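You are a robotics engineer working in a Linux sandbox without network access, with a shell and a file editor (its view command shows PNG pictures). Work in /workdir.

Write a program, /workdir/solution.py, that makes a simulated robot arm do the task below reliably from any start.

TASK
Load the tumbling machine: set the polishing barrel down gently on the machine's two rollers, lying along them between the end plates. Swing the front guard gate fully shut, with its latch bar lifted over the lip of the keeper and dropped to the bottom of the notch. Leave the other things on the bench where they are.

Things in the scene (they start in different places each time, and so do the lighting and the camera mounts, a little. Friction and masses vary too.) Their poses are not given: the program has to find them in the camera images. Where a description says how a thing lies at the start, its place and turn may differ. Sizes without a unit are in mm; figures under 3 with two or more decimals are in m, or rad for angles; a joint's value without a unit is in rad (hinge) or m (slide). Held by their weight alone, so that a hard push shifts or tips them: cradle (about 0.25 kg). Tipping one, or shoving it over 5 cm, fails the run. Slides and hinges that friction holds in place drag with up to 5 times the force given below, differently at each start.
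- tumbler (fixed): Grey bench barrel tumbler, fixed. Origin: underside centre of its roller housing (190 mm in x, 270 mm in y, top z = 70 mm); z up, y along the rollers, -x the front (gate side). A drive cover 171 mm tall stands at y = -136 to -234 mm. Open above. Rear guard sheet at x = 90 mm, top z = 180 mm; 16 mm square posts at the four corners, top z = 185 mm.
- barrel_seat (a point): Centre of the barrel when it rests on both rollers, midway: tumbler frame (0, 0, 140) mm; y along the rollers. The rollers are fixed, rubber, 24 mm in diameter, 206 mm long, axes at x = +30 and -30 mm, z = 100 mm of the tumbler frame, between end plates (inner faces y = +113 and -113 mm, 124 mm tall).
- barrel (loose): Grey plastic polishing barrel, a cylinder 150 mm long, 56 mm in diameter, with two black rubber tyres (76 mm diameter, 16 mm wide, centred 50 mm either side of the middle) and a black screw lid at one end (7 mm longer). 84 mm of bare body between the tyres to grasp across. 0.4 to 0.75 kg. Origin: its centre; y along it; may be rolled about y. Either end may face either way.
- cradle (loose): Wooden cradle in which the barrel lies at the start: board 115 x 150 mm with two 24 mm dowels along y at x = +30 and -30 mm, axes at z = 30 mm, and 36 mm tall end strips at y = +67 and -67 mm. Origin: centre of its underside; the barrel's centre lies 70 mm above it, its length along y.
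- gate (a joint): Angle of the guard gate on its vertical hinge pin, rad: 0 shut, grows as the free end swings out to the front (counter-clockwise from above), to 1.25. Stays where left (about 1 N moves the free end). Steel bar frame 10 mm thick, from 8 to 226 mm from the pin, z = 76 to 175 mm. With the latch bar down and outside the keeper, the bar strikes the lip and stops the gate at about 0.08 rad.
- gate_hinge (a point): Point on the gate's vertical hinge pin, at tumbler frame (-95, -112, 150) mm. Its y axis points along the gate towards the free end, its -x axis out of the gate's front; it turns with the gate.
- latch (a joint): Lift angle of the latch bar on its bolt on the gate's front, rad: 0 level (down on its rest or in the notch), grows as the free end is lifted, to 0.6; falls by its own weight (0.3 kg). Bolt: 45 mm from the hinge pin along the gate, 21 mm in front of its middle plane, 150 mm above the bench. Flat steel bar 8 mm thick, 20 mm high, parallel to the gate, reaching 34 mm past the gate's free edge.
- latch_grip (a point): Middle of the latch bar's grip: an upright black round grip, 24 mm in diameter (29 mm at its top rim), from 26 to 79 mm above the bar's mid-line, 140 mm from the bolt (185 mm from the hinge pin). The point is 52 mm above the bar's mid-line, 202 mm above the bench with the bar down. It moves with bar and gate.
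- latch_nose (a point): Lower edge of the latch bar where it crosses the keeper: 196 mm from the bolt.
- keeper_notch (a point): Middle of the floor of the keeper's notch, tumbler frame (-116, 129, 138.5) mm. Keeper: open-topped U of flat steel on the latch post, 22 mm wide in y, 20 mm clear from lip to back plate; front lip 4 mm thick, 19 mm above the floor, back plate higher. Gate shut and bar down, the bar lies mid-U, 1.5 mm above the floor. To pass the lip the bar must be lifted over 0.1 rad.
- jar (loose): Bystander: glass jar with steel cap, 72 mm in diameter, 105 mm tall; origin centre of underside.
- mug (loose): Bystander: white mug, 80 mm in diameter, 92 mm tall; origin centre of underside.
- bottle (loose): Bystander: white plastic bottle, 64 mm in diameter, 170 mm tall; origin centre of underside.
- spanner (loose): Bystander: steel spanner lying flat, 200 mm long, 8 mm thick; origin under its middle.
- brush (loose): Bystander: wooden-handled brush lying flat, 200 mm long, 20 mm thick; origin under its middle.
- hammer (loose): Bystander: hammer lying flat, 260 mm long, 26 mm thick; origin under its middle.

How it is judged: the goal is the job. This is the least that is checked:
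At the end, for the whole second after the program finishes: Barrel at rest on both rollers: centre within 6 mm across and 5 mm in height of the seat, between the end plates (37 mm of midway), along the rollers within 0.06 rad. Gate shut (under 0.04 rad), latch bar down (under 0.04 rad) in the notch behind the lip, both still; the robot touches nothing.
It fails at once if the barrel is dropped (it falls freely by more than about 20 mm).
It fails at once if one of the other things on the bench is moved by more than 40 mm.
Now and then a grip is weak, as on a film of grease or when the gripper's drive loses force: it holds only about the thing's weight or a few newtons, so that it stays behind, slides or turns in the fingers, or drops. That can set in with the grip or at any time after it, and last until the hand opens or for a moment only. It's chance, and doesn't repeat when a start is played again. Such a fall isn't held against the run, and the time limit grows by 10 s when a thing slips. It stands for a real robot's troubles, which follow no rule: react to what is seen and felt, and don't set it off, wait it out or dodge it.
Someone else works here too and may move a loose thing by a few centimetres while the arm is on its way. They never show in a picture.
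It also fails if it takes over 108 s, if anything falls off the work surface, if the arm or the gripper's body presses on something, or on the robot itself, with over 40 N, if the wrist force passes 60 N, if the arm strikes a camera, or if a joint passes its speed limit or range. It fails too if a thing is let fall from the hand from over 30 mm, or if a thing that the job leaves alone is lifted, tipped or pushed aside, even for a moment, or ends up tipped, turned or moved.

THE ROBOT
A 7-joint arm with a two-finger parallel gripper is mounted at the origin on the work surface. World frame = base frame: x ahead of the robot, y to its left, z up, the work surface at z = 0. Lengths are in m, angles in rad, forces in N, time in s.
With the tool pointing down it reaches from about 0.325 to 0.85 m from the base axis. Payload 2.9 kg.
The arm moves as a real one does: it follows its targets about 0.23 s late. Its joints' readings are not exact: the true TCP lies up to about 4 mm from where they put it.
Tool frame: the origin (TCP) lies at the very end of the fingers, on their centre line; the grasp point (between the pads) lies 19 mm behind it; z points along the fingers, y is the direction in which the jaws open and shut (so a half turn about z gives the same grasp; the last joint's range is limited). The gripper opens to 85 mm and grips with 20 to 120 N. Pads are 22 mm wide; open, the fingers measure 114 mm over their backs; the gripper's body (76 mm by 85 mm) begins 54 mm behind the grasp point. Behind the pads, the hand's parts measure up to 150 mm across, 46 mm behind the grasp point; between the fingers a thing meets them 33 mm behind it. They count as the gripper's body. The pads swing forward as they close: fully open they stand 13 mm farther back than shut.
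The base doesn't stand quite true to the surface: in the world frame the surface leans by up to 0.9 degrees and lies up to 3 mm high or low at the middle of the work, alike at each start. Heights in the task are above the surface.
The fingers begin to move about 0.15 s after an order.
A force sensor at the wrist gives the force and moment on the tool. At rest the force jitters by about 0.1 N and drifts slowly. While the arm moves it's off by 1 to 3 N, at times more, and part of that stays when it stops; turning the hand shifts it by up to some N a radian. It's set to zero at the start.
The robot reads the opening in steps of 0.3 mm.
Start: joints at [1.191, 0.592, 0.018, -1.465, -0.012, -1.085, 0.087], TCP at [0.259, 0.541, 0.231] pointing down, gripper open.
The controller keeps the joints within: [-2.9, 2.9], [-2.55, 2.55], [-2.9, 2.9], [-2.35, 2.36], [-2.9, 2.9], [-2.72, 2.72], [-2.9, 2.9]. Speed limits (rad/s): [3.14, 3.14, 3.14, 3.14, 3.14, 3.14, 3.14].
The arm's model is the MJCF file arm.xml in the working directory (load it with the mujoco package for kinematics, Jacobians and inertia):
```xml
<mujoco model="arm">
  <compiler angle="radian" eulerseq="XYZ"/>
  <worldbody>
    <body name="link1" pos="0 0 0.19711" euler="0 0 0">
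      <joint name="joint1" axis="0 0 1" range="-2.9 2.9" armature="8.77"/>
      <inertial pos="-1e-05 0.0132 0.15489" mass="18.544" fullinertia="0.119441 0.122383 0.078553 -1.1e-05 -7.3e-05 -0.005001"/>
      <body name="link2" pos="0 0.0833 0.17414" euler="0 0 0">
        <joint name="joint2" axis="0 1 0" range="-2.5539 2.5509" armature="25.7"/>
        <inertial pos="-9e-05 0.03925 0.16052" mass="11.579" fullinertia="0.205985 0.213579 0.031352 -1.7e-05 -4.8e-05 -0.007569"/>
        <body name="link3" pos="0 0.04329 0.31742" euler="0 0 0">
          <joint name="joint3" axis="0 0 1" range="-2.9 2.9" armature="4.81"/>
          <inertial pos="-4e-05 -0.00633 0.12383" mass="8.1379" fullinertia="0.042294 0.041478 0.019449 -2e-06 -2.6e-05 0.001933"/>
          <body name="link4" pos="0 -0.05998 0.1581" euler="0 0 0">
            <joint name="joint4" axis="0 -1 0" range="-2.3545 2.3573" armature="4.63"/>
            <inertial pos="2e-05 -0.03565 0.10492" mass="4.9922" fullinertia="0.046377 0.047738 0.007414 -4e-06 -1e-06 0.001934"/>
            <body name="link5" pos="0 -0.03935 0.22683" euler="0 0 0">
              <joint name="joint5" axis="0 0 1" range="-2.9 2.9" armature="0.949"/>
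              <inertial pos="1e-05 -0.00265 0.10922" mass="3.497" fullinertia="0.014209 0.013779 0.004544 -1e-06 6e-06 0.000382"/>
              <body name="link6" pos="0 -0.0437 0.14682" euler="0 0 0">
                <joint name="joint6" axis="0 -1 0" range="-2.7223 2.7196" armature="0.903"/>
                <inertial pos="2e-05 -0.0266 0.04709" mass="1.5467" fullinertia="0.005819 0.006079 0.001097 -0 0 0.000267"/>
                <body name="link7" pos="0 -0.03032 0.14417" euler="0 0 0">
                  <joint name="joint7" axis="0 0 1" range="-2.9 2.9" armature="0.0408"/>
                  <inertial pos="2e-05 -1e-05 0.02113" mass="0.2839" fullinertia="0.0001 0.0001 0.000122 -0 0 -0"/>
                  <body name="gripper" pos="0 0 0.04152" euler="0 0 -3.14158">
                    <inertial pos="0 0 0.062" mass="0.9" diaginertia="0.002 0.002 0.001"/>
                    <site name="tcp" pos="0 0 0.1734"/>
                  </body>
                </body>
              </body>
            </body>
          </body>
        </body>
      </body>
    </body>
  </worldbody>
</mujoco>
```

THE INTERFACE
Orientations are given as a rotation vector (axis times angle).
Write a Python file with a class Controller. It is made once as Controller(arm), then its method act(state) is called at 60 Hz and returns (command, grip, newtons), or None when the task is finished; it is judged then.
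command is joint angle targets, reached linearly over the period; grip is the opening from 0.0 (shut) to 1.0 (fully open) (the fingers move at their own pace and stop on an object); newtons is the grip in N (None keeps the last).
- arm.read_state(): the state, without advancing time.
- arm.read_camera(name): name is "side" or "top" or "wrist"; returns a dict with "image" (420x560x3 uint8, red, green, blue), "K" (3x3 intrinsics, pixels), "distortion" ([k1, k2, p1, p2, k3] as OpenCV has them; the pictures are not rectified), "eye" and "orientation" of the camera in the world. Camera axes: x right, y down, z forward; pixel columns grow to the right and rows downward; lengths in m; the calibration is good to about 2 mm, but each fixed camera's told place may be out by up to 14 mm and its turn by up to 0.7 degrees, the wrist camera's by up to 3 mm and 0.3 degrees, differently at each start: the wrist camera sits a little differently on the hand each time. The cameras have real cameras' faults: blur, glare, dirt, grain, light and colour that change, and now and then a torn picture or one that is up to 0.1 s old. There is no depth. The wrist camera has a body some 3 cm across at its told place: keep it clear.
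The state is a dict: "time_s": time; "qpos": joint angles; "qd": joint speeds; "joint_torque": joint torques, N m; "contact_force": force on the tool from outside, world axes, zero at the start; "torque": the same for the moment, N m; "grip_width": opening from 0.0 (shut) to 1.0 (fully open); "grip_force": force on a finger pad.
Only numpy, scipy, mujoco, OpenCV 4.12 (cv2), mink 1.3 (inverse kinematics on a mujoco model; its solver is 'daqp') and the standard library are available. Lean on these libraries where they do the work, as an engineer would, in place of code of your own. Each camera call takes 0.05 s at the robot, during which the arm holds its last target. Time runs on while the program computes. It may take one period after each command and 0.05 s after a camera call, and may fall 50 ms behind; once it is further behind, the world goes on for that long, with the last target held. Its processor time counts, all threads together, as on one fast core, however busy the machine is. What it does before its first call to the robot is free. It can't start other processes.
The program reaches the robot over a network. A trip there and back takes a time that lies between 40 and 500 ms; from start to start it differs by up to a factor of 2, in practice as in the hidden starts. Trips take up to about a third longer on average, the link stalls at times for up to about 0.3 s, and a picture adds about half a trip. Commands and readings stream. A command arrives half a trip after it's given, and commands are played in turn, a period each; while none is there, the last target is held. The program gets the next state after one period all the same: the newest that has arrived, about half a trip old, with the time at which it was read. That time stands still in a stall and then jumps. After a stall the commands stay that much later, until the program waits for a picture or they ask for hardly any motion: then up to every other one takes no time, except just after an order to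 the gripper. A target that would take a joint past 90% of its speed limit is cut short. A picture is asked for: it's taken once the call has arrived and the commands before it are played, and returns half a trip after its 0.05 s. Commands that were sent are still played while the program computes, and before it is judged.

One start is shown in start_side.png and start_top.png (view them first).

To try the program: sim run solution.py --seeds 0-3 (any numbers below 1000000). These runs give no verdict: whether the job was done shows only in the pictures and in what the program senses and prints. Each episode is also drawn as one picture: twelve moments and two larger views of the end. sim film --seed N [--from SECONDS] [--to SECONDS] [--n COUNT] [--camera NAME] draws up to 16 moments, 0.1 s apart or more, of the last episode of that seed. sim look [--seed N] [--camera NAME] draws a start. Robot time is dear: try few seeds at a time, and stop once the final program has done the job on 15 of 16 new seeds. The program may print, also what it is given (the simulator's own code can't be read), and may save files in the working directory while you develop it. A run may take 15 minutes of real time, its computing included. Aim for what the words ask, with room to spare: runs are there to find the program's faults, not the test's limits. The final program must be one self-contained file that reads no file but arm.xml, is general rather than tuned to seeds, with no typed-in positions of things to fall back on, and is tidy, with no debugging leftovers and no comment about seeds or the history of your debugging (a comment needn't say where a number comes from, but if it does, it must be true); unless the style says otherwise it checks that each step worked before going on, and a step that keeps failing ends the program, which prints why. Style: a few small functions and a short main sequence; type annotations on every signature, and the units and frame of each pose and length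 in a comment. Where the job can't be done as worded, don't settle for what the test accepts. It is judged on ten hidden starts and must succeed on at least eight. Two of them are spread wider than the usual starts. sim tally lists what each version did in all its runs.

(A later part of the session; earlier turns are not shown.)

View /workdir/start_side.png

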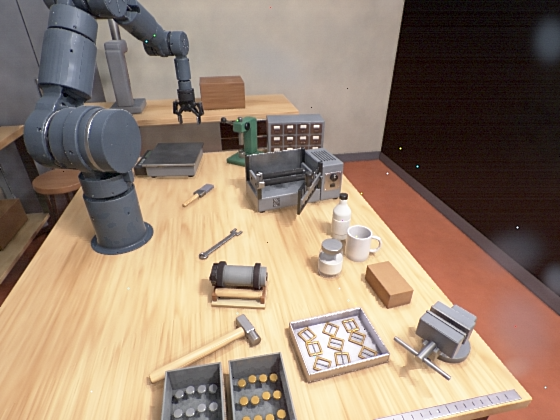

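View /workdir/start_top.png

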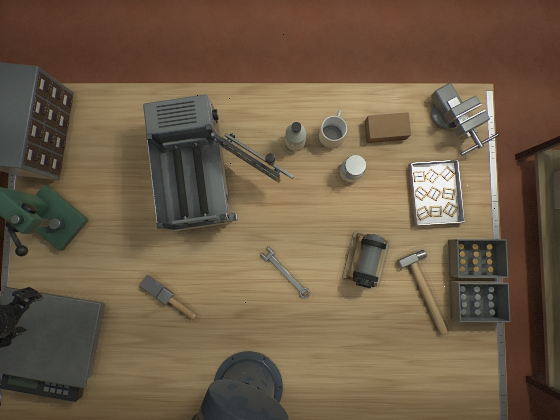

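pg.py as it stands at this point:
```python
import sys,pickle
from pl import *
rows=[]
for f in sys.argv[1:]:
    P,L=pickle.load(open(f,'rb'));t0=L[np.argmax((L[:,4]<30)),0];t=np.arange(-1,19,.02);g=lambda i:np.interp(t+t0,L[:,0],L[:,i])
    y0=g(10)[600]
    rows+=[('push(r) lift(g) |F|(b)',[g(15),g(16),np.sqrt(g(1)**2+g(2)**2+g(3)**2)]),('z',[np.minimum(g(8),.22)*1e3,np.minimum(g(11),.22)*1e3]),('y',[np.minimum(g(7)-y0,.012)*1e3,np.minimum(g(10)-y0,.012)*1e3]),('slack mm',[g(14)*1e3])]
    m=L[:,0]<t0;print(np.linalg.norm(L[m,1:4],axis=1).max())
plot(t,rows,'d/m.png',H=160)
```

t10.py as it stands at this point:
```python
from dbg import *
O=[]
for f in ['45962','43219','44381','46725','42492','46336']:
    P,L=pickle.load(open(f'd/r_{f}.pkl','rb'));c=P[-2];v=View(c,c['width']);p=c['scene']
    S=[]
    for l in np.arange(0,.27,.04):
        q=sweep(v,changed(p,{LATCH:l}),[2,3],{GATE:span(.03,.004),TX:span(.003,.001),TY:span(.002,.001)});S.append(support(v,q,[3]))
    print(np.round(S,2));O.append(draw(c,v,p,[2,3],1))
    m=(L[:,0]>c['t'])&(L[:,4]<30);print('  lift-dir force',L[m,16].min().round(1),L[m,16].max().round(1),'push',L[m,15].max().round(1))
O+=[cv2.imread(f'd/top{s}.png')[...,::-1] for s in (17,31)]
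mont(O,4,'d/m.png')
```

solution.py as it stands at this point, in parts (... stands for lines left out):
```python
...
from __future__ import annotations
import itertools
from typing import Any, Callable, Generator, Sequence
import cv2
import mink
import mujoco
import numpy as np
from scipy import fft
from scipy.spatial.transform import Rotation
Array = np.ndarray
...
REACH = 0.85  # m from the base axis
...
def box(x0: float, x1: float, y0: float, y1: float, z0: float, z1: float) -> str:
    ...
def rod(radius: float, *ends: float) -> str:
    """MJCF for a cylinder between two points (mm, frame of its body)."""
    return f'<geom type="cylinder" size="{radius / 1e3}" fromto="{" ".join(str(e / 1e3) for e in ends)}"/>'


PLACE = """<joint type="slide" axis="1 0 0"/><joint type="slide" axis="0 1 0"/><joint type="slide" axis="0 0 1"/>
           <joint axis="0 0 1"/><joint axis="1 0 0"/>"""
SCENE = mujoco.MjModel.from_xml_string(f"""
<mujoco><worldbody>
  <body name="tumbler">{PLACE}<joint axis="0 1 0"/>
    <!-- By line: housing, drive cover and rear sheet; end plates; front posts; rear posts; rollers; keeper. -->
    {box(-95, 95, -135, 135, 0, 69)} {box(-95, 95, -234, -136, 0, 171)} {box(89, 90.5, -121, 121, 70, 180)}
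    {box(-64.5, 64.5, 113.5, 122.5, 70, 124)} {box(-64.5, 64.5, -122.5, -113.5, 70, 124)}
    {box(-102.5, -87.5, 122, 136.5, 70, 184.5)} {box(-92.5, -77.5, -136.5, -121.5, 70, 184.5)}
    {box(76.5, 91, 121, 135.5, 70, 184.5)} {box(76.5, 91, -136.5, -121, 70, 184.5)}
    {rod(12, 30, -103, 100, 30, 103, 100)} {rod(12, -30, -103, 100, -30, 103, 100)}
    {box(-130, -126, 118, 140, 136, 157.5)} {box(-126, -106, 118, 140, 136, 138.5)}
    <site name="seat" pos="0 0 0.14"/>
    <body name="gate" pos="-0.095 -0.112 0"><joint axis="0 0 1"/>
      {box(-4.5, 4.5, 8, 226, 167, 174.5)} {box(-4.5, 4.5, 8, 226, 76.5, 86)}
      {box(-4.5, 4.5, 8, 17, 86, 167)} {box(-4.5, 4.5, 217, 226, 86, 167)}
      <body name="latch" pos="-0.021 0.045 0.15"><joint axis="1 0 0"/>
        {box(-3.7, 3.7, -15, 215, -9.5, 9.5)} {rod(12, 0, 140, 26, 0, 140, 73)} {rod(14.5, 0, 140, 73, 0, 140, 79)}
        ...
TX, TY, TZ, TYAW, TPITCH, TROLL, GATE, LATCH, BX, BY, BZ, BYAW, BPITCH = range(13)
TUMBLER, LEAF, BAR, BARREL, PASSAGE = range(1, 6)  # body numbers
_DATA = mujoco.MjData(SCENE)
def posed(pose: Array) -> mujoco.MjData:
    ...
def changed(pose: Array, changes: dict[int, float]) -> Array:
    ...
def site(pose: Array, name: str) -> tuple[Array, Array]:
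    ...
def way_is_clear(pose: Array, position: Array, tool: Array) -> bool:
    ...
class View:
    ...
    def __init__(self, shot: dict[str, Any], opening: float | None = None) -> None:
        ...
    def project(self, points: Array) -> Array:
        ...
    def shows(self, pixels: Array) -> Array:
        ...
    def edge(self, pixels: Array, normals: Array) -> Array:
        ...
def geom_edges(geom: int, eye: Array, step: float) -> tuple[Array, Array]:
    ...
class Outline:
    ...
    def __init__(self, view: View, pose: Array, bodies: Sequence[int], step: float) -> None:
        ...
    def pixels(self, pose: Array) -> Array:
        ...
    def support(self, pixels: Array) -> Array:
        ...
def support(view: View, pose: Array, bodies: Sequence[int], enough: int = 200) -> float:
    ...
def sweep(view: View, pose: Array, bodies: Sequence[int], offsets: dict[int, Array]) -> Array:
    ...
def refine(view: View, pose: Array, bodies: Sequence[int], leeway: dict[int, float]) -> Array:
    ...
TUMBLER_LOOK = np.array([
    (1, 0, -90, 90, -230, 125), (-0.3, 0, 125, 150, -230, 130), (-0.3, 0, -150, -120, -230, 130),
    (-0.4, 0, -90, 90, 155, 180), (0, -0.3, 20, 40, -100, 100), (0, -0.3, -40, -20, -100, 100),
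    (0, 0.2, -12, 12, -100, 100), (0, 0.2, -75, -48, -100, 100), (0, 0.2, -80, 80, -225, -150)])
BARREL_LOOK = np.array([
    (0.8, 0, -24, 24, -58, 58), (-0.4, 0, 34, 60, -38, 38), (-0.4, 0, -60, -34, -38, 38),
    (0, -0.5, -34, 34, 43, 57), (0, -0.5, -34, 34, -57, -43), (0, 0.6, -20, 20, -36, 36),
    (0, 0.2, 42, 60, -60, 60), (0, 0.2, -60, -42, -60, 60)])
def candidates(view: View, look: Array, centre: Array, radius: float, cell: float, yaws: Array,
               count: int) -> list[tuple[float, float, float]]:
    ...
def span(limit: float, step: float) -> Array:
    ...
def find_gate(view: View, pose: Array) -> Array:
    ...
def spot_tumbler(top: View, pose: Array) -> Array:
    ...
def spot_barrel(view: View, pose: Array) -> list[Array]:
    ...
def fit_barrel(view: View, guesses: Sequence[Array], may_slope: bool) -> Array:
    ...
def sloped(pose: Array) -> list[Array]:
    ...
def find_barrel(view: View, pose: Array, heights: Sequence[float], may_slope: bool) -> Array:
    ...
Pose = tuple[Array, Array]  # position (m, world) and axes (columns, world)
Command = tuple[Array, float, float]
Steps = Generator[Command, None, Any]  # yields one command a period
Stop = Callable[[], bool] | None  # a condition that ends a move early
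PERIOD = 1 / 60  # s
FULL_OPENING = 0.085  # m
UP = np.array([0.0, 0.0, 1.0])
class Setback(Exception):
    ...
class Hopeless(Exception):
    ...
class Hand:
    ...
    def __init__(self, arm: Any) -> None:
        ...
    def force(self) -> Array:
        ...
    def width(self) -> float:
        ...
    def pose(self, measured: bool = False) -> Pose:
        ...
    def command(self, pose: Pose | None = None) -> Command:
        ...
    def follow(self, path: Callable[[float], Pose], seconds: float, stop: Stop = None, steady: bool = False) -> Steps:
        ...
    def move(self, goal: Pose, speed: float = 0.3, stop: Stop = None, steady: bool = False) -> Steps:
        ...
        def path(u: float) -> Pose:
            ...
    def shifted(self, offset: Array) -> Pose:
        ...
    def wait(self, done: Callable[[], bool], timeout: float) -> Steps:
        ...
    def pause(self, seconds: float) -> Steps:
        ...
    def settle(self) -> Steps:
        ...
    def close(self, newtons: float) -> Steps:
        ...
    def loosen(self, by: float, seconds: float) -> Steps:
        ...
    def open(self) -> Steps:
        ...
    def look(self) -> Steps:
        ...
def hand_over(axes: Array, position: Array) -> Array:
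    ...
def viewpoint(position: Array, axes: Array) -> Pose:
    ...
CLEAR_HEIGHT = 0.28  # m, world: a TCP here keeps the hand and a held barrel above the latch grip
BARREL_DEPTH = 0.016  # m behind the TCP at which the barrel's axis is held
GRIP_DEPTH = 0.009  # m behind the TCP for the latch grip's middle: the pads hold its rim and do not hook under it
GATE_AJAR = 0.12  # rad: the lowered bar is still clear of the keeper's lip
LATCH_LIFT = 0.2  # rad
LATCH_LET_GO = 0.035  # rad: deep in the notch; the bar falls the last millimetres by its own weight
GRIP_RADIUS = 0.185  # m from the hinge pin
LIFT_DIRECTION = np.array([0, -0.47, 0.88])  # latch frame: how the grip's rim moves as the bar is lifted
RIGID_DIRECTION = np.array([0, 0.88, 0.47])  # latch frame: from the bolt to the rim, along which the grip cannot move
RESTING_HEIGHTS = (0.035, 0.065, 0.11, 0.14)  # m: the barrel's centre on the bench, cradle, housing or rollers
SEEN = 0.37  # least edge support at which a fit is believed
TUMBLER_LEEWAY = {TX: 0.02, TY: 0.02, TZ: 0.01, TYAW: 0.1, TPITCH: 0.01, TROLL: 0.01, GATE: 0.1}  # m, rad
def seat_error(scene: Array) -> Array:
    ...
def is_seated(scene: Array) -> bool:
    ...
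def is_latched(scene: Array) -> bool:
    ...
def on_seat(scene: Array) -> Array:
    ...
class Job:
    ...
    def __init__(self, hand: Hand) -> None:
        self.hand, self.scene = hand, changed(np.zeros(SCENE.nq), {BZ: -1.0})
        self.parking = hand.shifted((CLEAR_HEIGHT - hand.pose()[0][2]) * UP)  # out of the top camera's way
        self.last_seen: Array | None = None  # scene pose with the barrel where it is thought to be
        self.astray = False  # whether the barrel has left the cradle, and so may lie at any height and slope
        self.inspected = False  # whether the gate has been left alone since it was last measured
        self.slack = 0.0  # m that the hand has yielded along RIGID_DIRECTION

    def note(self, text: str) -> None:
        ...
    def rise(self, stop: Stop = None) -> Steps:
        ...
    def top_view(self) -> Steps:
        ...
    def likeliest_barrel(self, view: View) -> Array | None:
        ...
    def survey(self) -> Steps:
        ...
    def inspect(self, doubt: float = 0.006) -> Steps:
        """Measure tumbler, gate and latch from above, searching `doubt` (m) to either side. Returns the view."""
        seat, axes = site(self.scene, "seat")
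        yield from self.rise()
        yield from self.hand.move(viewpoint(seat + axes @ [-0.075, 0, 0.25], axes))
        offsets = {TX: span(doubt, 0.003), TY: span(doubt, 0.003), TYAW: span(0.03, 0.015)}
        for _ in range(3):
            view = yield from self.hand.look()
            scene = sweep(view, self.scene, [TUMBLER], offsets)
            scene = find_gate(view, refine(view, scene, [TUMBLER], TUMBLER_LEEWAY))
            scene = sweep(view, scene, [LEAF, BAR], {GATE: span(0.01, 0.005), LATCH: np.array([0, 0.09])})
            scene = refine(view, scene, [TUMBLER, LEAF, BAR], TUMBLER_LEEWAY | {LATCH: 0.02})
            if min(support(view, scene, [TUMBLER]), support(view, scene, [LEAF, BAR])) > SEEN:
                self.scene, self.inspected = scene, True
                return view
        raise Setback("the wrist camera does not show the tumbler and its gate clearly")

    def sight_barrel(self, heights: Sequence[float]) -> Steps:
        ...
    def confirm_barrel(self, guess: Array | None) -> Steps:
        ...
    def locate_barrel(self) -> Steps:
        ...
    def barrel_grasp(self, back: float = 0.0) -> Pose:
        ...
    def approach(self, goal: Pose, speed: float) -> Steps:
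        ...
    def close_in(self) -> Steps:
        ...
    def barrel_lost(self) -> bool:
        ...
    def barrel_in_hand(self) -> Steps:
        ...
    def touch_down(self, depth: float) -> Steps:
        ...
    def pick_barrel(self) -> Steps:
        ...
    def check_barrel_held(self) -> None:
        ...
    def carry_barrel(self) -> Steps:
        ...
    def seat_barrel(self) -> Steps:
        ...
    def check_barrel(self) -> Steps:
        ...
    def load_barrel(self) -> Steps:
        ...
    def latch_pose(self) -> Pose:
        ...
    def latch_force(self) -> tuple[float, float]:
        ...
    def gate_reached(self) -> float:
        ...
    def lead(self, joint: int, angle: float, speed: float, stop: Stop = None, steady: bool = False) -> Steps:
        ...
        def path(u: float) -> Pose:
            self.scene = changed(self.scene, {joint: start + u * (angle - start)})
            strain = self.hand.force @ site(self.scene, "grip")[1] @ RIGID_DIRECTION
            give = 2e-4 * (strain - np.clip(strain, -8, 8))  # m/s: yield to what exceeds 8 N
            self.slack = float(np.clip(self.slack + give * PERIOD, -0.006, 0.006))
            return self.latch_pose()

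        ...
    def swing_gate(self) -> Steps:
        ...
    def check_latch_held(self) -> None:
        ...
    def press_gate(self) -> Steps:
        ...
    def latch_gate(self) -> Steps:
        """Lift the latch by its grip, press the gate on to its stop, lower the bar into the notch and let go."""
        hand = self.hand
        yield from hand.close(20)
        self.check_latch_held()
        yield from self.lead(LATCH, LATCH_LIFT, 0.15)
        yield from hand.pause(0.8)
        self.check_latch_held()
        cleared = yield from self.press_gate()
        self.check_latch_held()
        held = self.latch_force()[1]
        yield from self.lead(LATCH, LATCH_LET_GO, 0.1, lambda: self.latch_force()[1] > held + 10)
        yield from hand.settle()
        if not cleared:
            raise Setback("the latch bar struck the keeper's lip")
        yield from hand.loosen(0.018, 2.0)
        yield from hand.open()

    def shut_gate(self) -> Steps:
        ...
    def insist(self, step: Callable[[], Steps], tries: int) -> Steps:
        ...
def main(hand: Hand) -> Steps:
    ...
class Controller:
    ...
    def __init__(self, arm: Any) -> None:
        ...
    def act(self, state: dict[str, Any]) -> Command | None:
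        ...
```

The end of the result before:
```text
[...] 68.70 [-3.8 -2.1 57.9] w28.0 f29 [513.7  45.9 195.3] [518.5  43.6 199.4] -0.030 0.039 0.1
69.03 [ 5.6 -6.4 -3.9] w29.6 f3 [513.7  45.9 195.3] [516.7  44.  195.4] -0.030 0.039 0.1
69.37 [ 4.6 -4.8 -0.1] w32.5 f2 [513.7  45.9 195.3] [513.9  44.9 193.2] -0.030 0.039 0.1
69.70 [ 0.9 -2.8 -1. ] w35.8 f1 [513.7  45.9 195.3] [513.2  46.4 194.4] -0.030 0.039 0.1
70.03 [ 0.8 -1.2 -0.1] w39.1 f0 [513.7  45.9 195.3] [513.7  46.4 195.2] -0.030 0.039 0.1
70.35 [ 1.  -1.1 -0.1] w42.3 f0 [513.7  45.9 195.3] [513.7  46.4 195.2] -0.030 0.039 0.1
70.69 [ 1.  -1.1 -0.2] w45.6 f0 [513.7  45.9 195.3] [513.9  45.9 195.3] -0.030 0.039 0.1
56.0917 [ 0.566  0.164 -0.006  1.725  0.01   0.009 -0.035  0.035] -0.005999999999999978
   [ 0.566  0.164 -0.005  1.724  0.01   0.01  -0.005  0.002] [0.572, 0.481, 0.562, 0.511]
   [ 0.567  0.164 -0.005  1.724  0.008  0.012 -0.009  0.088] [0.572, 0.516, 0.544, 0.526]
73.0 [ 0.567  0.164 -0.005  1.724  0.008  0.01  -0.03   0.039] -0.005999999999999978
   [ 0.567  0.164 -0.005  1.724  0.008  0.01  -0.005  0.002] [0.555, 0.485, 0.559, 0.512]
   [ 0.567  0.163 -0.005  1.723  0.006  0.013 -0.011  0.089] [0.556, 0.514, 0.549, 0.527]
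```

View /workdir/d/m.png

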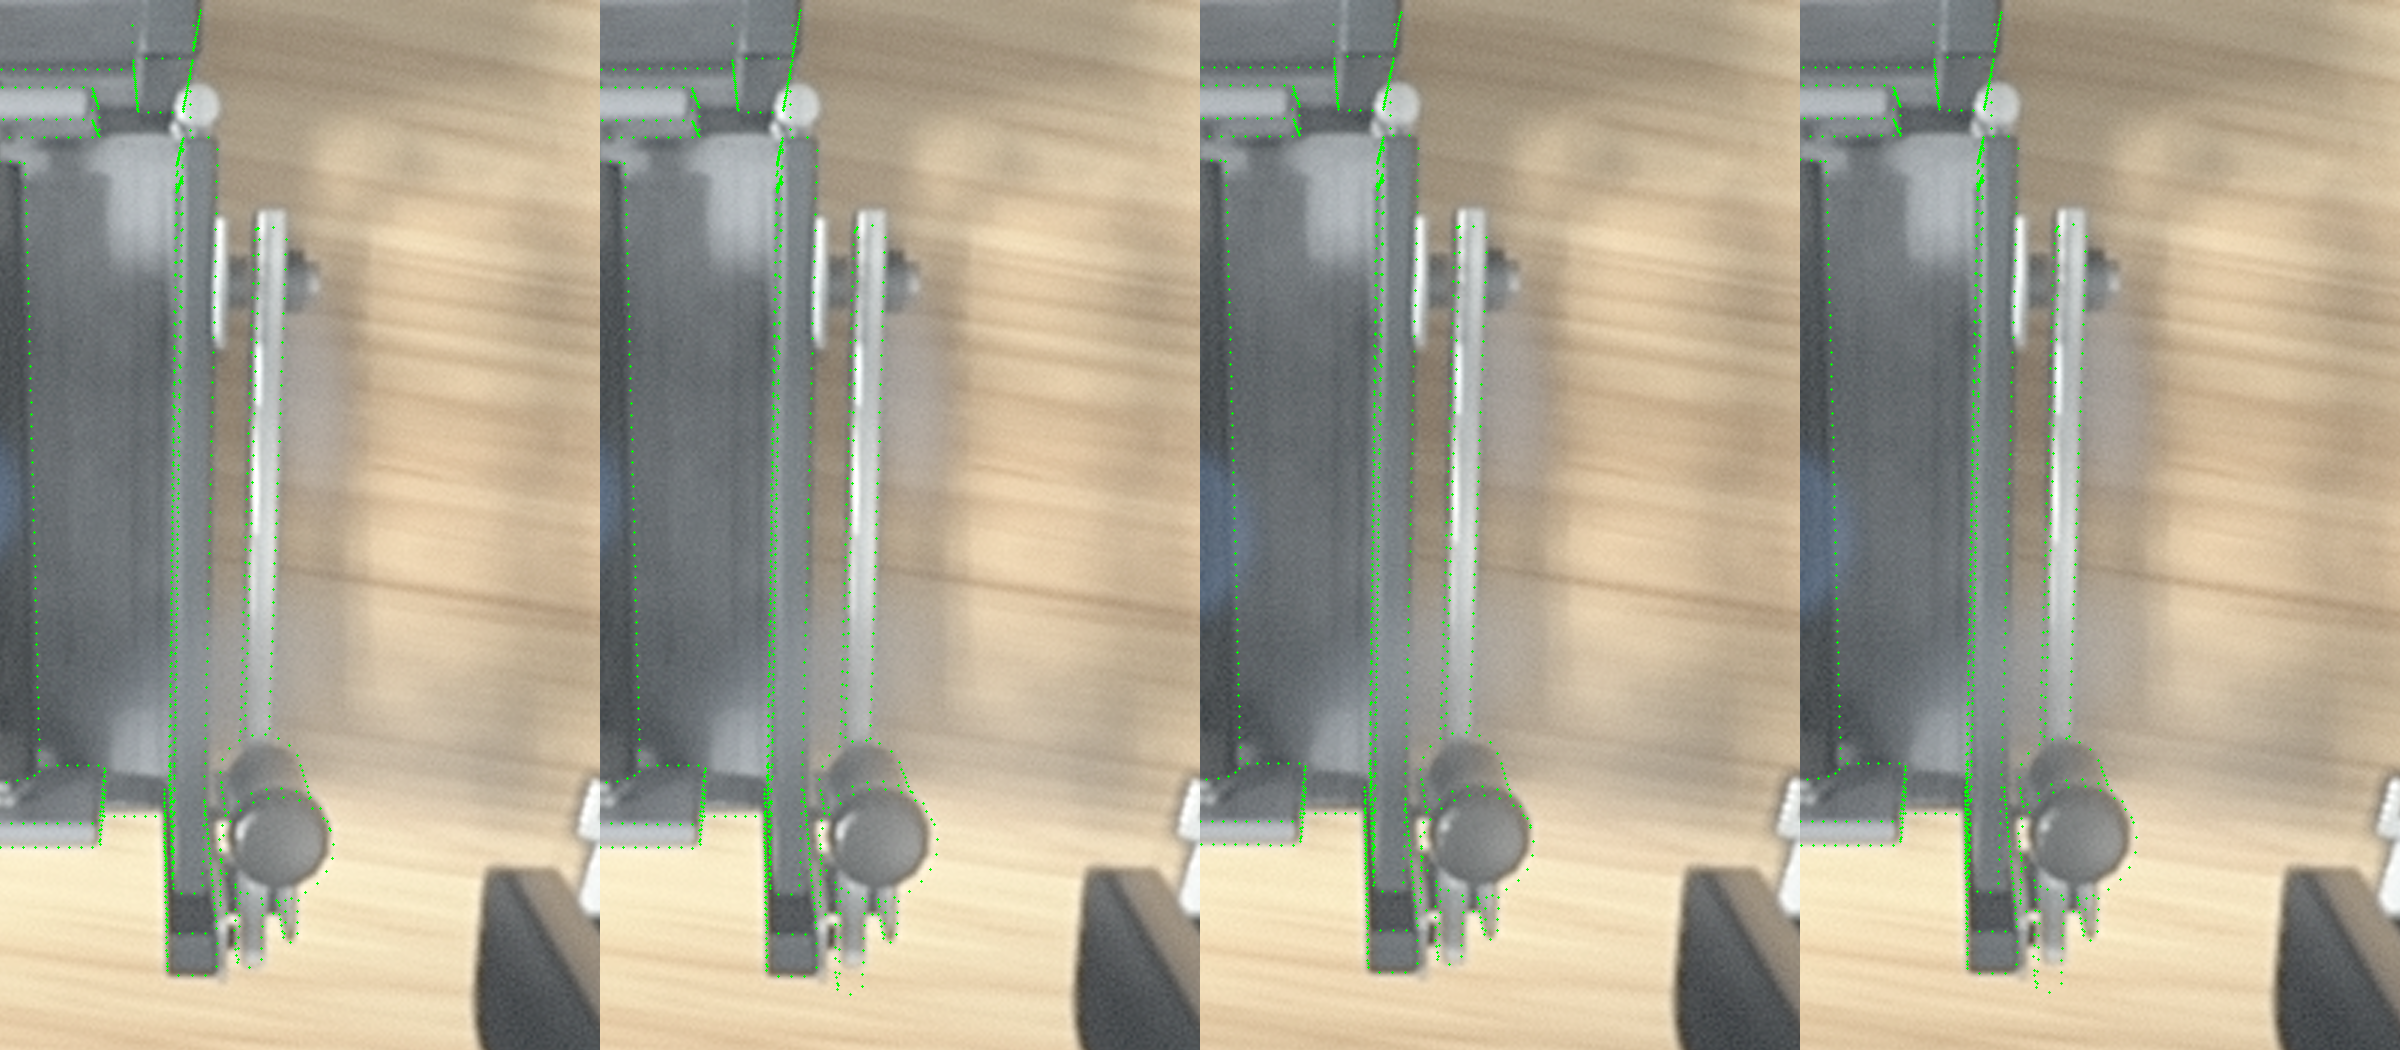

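```bash
cd /workdir; python - <<'E'
s=open('solution.py').read()
def r(a,b):
    global s
    assert s.count(a)==1,a
    s=s.replace(a,b)
r("box(-3.7, 3.7, -15, 215","box(-3.7, 3.7, -19, 215");r("rod(14.5, 0, 140, 73","rod(14, 0, 140, 73")
r("np.clip(strain, -8, 8))  # m/s: yield to what exceeds 8 N","np.clip(strain, -15, 15))  # m/s: yield to what exceeds 15 N")
r("changed(np.zeros(SCENE.nq), {BZ: -1.0})","changed(np.zeros(SCENE.nq), {GATE: 1.25, BZ: -1.0})  # nothing found yet")
r("""        yield from self.hand.move(viewpoint(seat + axes @ [-0.075, 0, 0.25], axes))
""","""        aside = -0.075 if self.scene[GATE] > 0.3 else 0.0  # m: take in an open gate, or see a shut one's bar at a slant
        yield from self.hand.move(viewpoint(seat + axes @ [aside, 0, 0.25], axes))
""")
r("""            scene = sweep(view, scene, [LEAF, BAR], {GATE: span(0.01, 0.005), LATCH: np.array([0, 0.09])})
""","""            if 0.015 < scene[GATE] < 0.085:  # here the bar could be resting on the lip
                scene = sweep(view, scene, [LEAF, BAR], {GATE: span(0.006, 0.003), LATCH: np.array([0, 0.09])})
""")
r("TUMBLER_LEEWAY | {LATCH: 0.02}","TUMBLER_LEEWAY | {LATCH: 0.05}")
r("self.lead(LATCH, LATCH_LET_GO, 0.1, lambda: self.latch_force()[1] > held + 10)","self.lead(LATCH, LATCH_LET_GO, 0.04, lambda: self.latch_force()[1] > held + 6, steady=True)")
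open('solution.py','w').write(s)
E
awk 'length>120{print FNR": "length}' solution.py
cat > f_lip.py <<'E'

# fault injection: the first time, let the bar down on top of the lip
_pg=Job.press_gate;_k=[0]
def pg(s):
    _k[0]+=1
    if _k[0]>1: return (yield from _pg(s))
    yield from s.lead(GATE,-.1,.035,lambda:s.gate_reached()<.055,steady=True);yield from s.lead(GATE,s.gate_reached()-.015,.3,steady=True);return True
Job.press_gate=pg
E
cat solution.py suffix.py > dev.py; cat dev.py f_lip.py > f1.py; for s in 301 302 306; do sim run dev.py --seeds $s > d/g$s.out & done; sim run f1.py --seeds 305 > d/g305.out; wait; cat d/g30[1256].out | grep -v -e drawn -e seated;  python pg.py $(grep -h -o 'd/r_.*pkl' d/g30[126].out)
```

View /workdir/d/m.png

```text
seed 301: ran (66.96 s, 1.39 s of it while the program computed)
  peaks (forces smoothed over 0.04 s; joint_speed as a share of its limit): {'wrist_N': 24.74, 'joint_speed': 0.34}
  printed:
    d/r_43647.pkl
     17.2 s  barrel lifted, 5.2 N
     62.8 s  latched: gate at -0.002 rad, latch at 0.013 rad
     64.5 s  done
1 run
seed 302: ran (63.14 s, 1.35 s of it while the program computed)
  peaks (forces smoothed over 0.04 s; joint_speed as a share of its limit): {'wrist_N': 28.97, 'joint_speed': 0.34}
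  printed:
    d/r_45418.pkl
     15.5 s  barrel lifted, 5.6 N
     59.6 s  latched: gate at 0.000 rad, latch at 0.010 rad
     61.1 s  done
1 run
seed 305: ran (77.2 s, 1.48 s of it while the program computed)
  peaks (forces smoothed over 0.04 s; joint_speed as a share of its limit): {'wrist_N': 29.16, 'joint_speed': 0.31}
  printed:
    d/r_46484.pkl
     15.5 s  barrel lifted, 5.5 N
     51.0 s  setback: not latched: gate at 0.046 rad, latch at 0.116 rad
     73.5 s  latched: gate at -0.004 rad, latch at 0.031 rad
     74.9 s  done
1 run
seed 306: ran (61.77 s, 1.3 s of it while the program computed)
  peaks (forces smoothed over 0.04 s; joint_speed as a share of its limit): {'wrist_N': 29.58, 'joint_speed': 0.29}
  printed:
    d/r_47233.pkl
     16.6 s  barrel lifted, 7.1 N
     57.8 s  latched: gate at -0.003 rad, latch at 0.008 rad
     59.4 s  done
1 run
21.87715704018961
16.21787945686094
13.256050475201938
```

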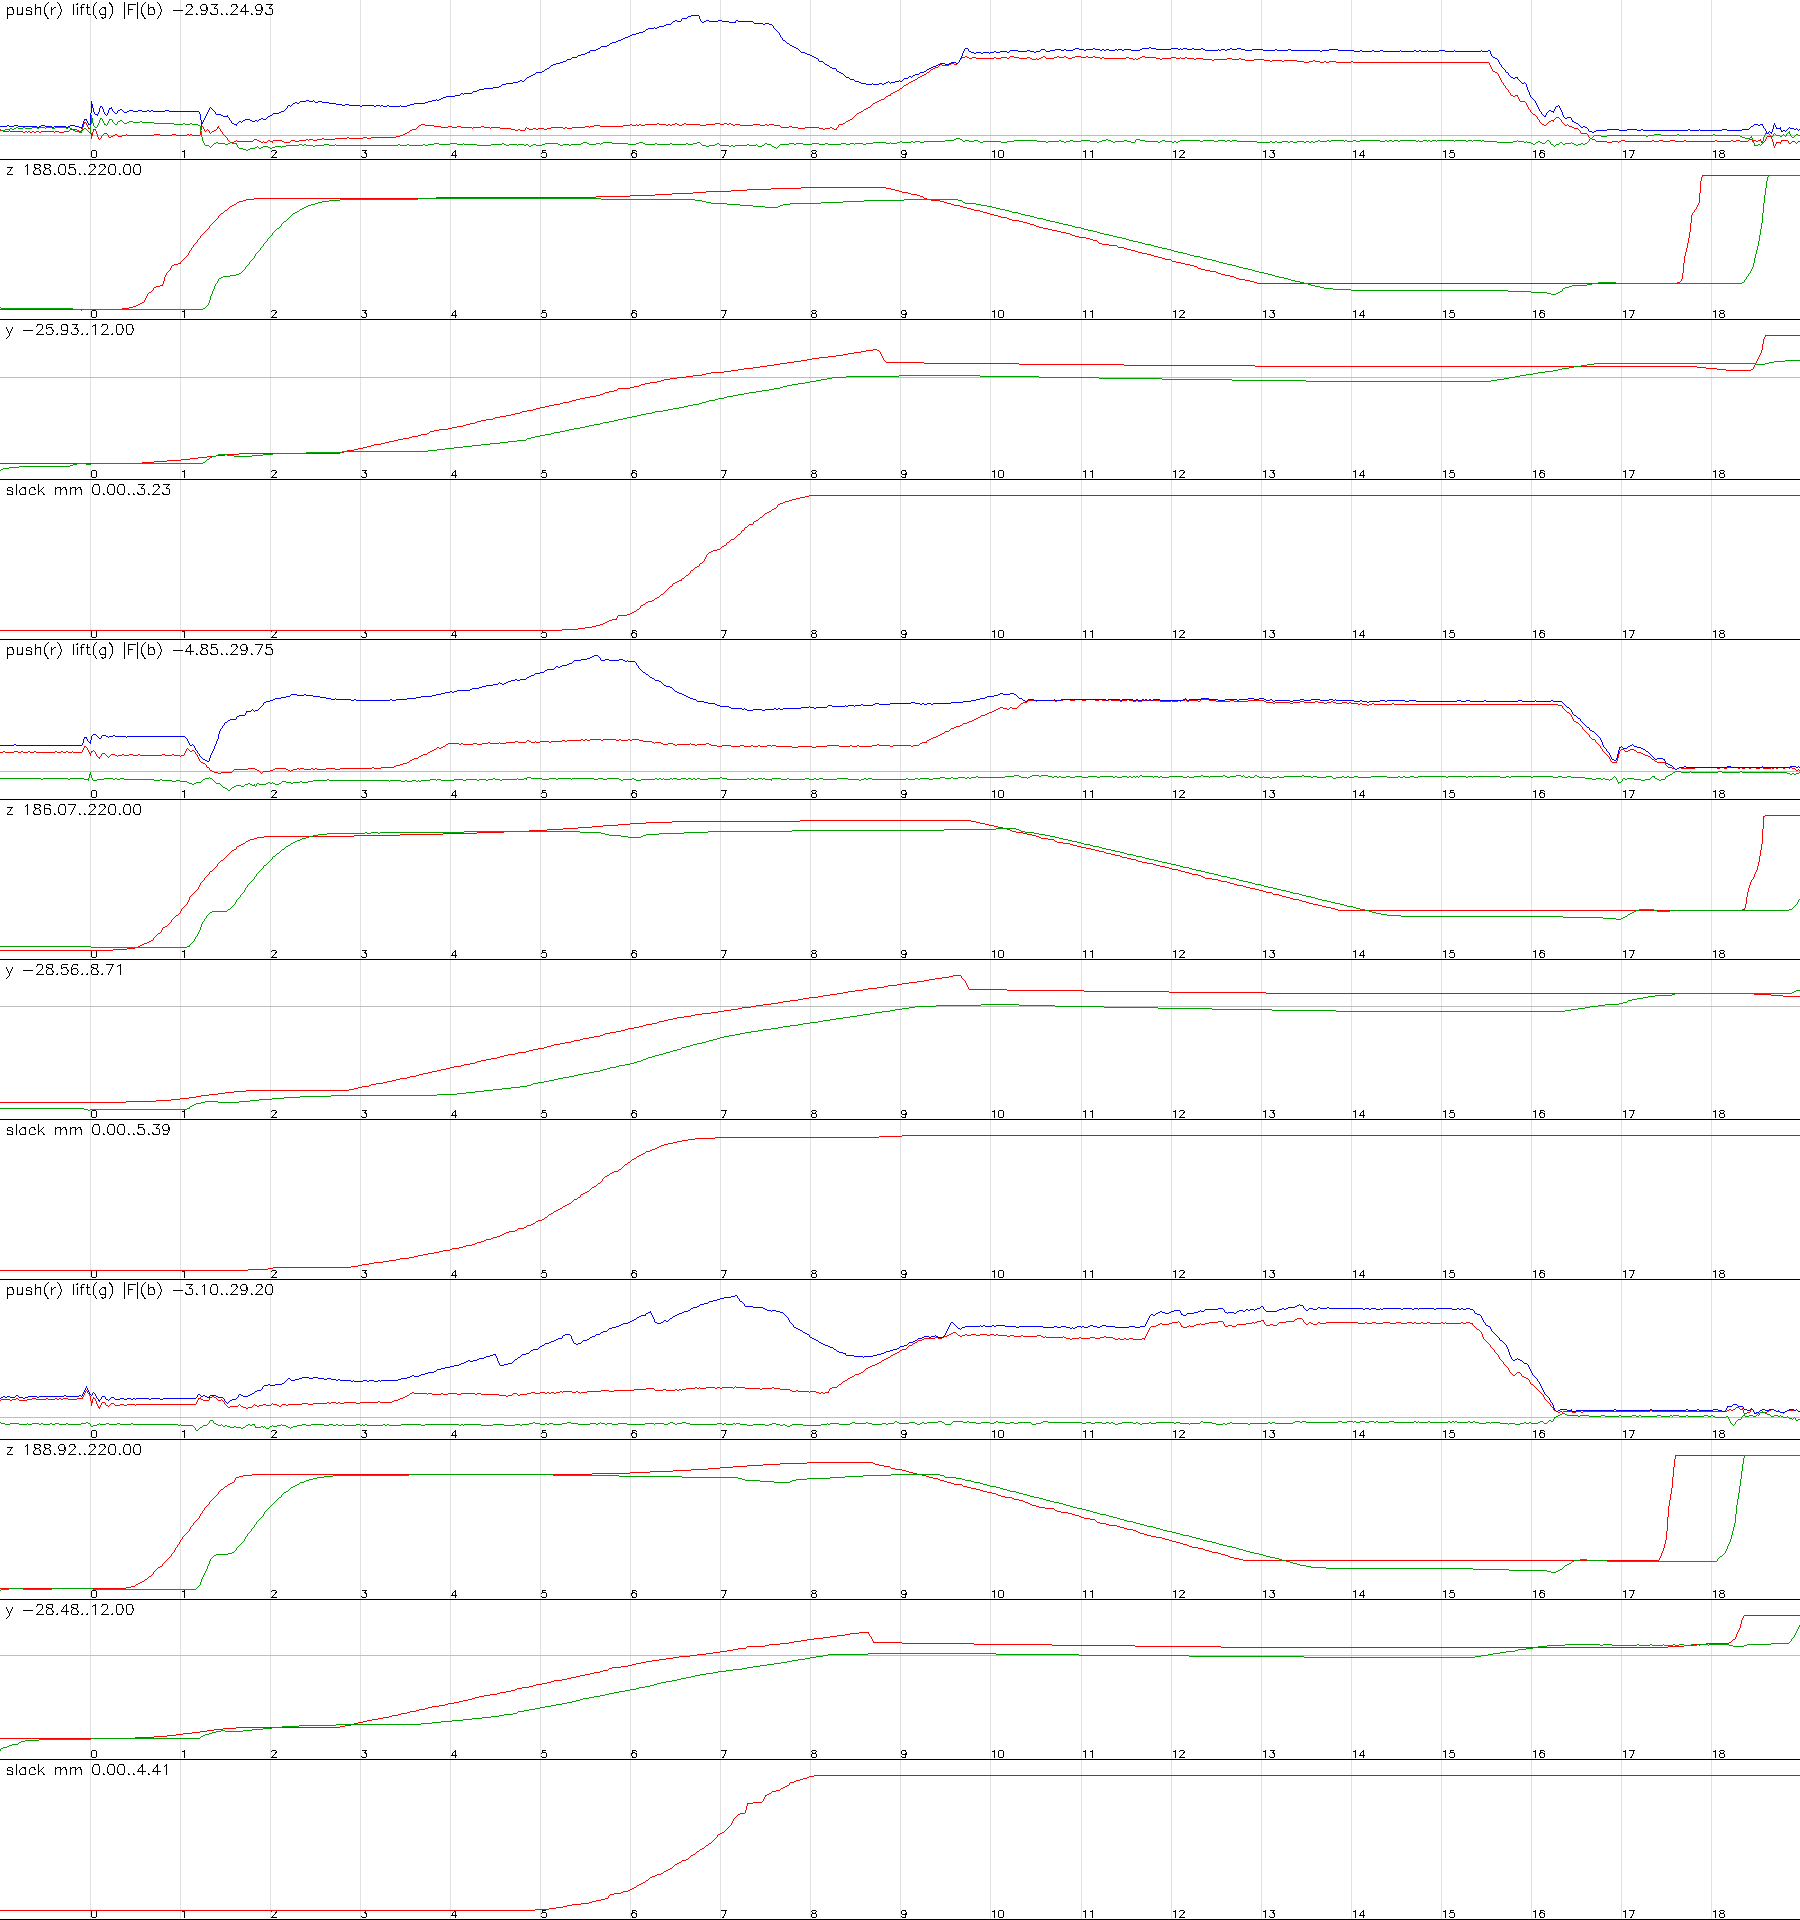

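```bash
cd /workdir; cat > t15.py <<'E'
exec(open('t14.py').read().split("P,L=")[0])
O=[]
for f,ks in (('43647',(-2,-1)),('45418',(-2,-1)),('47233',(-2,-1)),('46484',(-3,-2,-1))):
    P,L=pickle.load(open(f'd/r_{f}.pkl','rb'))
    for k in ks:
        c=P[k];v=View(c,.085);g=find_gate(v,refine(v,c['scene'],[1],TUMBLER_LEEWAY));R=[]
        for l in (0,.045,.09):
            q=refine(v,changed(g,{LATCH:l}),[1,2,3],TUMBLER_LEEWAY);R.append(round(support(v,q,[3]),3))
        q=refine(v,g,[1,2,3],TUMBLER_LEEWAY|{LATCH:.02});print(f,k,R,q[6:8])
        if f=='46484' and k<-1 or f=='43647' and k==-1: O.append(np.hstack([draw(c,v,q,[1,2,3])[:,100:]]))
mont(O,3,'d/m.png')
E
sed -i 's/700:1300/800:1500/' t14.py; python t15.py
```

View /workdir/d/m.png

```text
43647 -2 [0.484, 0.482, 0.445] [-0.002  0.006]
43647 -1 [0.486, 0.484, 0.44] [-0.002  0.005]
45418 -2 [0.435, 0.416, 0.377] [0.001 0.004]
45418 -1 [0.433, 0.419, 0.377] [0.001 0.004]
47233 -2 [0.432, 0.416, 0.362] [-0.002  0.004]
47233 -1 [0.433, 0.413, 0.351] [-0.002  0.004]
46484 -3 [0.326, 0.423, 0.482] [0.048 0.007]
46484 -2 [0.472, 0.469, 0.428] [-0.003  0.013]
46484 -1 [0.466, 0.455, 0.428] [-0.002  0.013]
```

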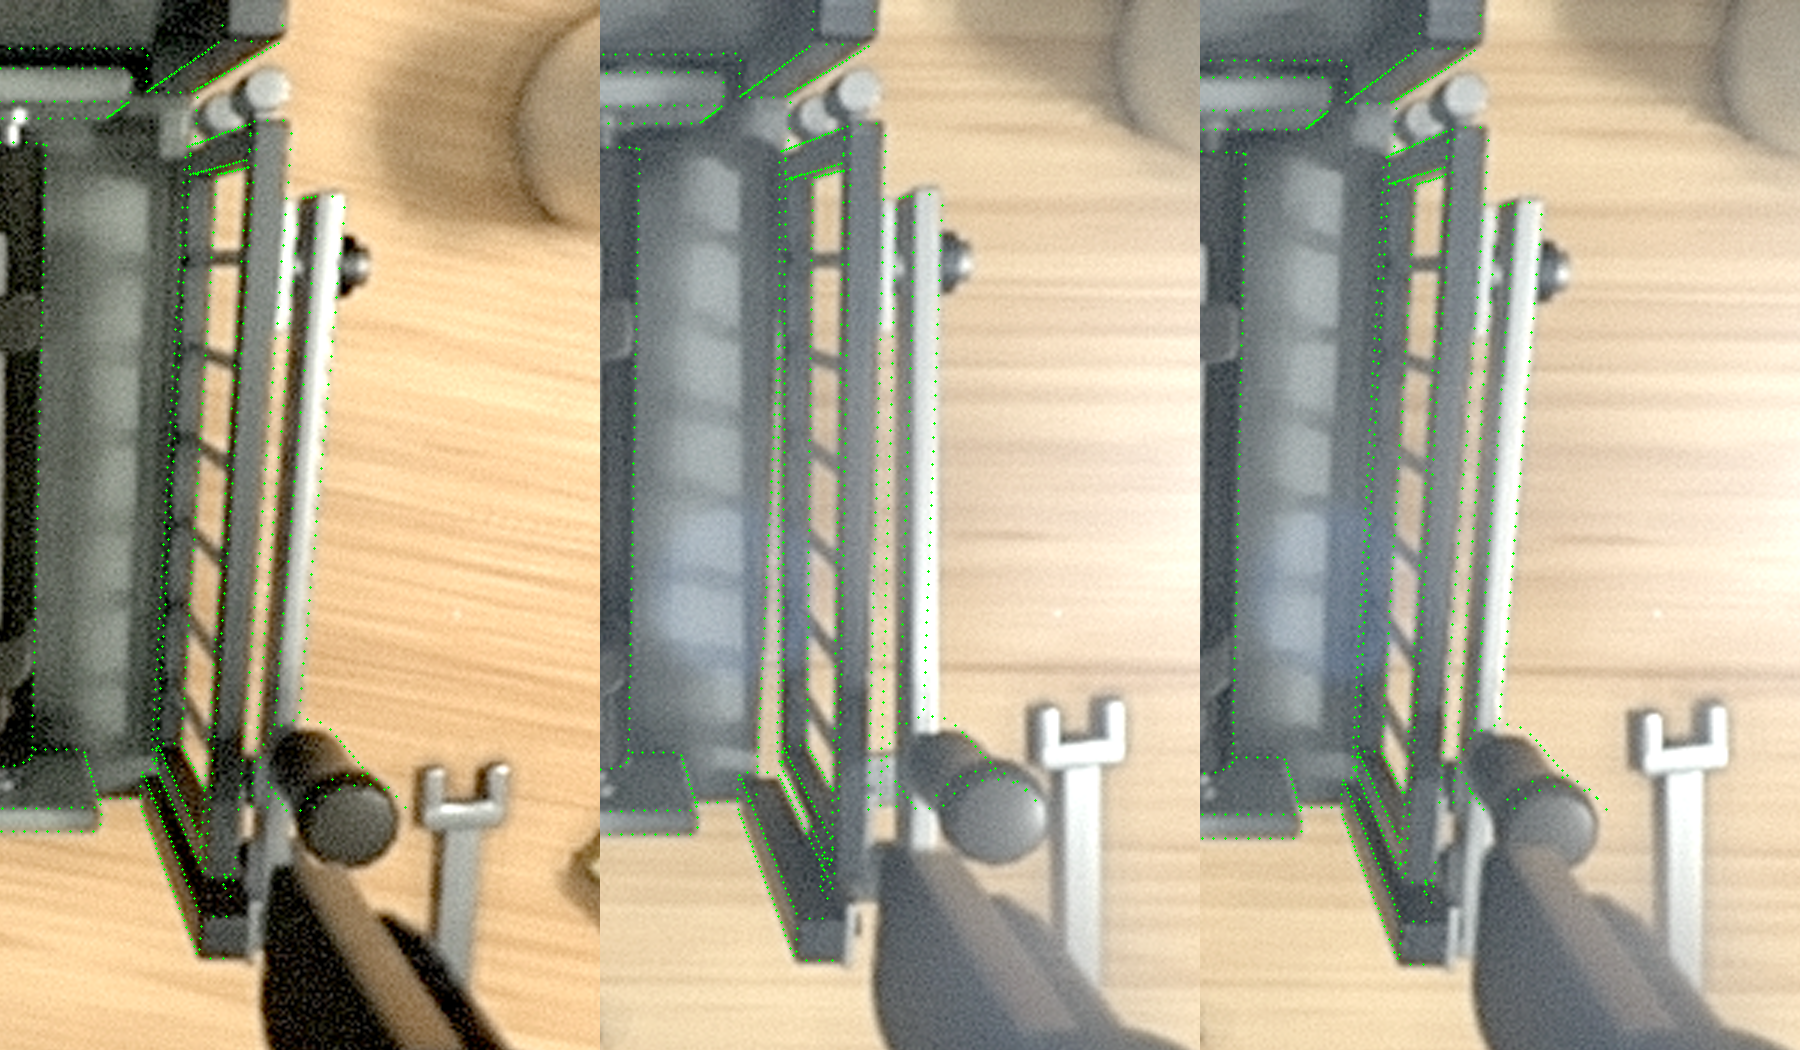

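```bash
cd /workdir; python - <<'E'
s=open('solution.py').read()
def r(a,b):
    global s
    assert s.count(a)==1,a
    s=s.replace(a,b)
r("""        aside = -0.075 if self.scene[GATE] > 0.3 else 0.0  # m: take in an open gate, or see a shut one's bar at a slant
        yield from self.hand.move(viewpoint(seat + axes @ [aside, 0, 0.25], axes))
""","""        # m from the seat, tumbler frame: take in all of an open gate, or see a shut one's bar and keeper at a slant
        stand = [-0.075, 0, 0.25] if self.scene[GATE] > 0.3 else [0, 0.03, 0.25]
        yield from self.hand.move(viewpoint(seat + axes @ stand, axes))
""")
r("TUMBLER_LEEWAY | {LATCH: 0.05}","TUMBLER_LEEWAY | {LATCH: 0.02}")
open('solution.py','w').write(s)
E
awk 'length>120{print FNR": "length}' solution.py; md5sum solution.py
for r in 400-403 404-407; do sim run solution.py --seeds $r; done | tee d/final1.out | grep -v drawn
```

```text
8a9495ec3f0c00eb05bdf166e485a6f6  solution.py
seed 400: ran (64.03 s, 1.29 s of it while the program computed)
  peaks (forces smoothed over 0.04 s; joint_speed as a share of its limit): {'wrist_N': 20.48, 'joint_speed': 0.33}
  printed:
     17.4 s  barrel lifted, 6.0 N
     32.6 s  barrel seated: -0.5 mm across, -1.4 mm along, skew 0.007 rad
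     59.9 s  latched: gate at 0.000 rad, latch at 0.006 rad
     61.6 s  barrel seated: 0.7 mm across, -1.2 mm along, skew 0.006 rad
     61.6 s  done
seed 401: ran (63.87 s, 1.4 s of it while the program computed)
  peaks (forces smoothed over 0.04 s; joint_speed as a share of its limit): {'wrist_N': 22.46, 'joint_speed': 0.3}
  printed:
     17.0 s  barrel lifted, 5.9 N
     32.6 s  barrel seated: -0.3 mm across, -2.2 mm along, skew 0.014 rad
     59.9 s  latched: gate at 0.000 rad, latch at 0.009 rad
     61.5 s  barrel seated: 0.5 mm across, -1.6 mm along, skew 0.002 rad
     61.5 s  done
seed 402: ran (64.24 s, 1.43 s of it while the program computed)
  peaks (forces smoothed over 0.04 s; joint_speed as a share of its limit): {'wrist_N': 21.05, 'joint_speed': 0.29}
  printed:
     17.4 s  barrel lifted, 5.6 N
     33.0 s  barrel seated: -0.5 mm across, -2.9 mm along, skew 0.008 rad
     60.1 s  latched: gate at -0.003 rad, latch at 0.005 rad
     61.7 s  barrel seated: 0.3 mm across, -2.6 mm along, skew 0.009 rad
     61.7 s  done
seed 403: ran (66.62 s, 1.32 s of it while the program computed)
  peaks (forces smoothed over 0.04 s; joint_speed as a share of its limit): {'wrist_N': 27.22, 'joint_speed': 0.29}
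  printed:
     17.6 s  barrel lifted, 6.6 N
     33.1 s  barrel seated: 0.2 mm across, -2.0 mm along, skew 0.002 rad
     62.4 s  latched: gate at -0.001 rad, latch at 0.008 rad
     64.1 s  barrel seated: 0.3 mm across, -1.5 mm along, skew 0.005 rad
     64.1 s  done
4 run
seed 404: ran (77.72 s, 1.25 s of it while the program computed)
  peaks (forces smoothed over 0.04 s; joint_speed as a share of its limit): {'wrist_N': 20.58, 'joint_speed': 0.33}
  printed:
     16.7 s  setback: the barrel stayed behind
     29.5 s  barrel lifted, 6.4 N
     43.5 s  barrel seated: -0.2 mm across, -2.4 mm along, skew 0.012 rad
     73.4 s  latched: gate at -0.002 rad, latch at 0.006 rad
     75.2 s  barrel seated: -0.0 mm across, -2.2 mm along, skew 0.007 rad
     75.2 s  done
seed 405: ran (64.76 s, 1.25 s of it while the program computed)
  peaks (forces smoothed over 0.04 s; joint_speed as a share of its limit): {'wrist_N': 29.13, 'joint_speed': 0.33}
  printed:
     16.8 s  barrel lifted, 5.6 N
     31.0 s  barrel seated: -0.6 mm across, -1.1 mm along, skew 0.009 rad
     60.7 s  latched: gate at -0.002 rad, latch at 0.004 rad
     62.3 s  barrel seated: 0.5 mm across, -0.5 mm along, skew 0.013 rad
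     62.3 s  done
seed 406: ran (64.54 s, 1.22 s of it while the program computed)
  peaks (forces smoothed over 0.04 s; joint_speed as a share of its limit): {'wrist_N': 21.4, 'joint_speed': 0.33}
  printed:
     16.9 s  barrel lifted, 4.9 N
     31.6 s  barrel seated: 0.3 mm across, -9.2 mm along, skew 0.008 rad
     60.4 s  latched: gate at -0.000 rad, latch at 0.004 rad
     62.0 s  barrel seated: 0.1 mm across, -9.2 mm along, skew 0.009 rad
     62.0 s  done
seed 407: ran (62.2 s, 1.32 s of it while the program computed)
  peaks (forces smoothed over 0.04 s; joint_speed as a share of its limit): {'wrist_N': 20.66, 'joint_speed': 0.33}
  printed:
     16.2 s  barrel lifted, 5.6 N
     30.4 s  barrel seated: -0.3 mm across, -1.7 mm along, skew 0.002 rad
     58.7 s  latched: gate at 0.000 rad, latch at 0.005 rad
     60.2 s  barrel seated: 0.5 mm across, -1.3 mm along, skew 0.005 rad
     60.2 s  done
4 run
```

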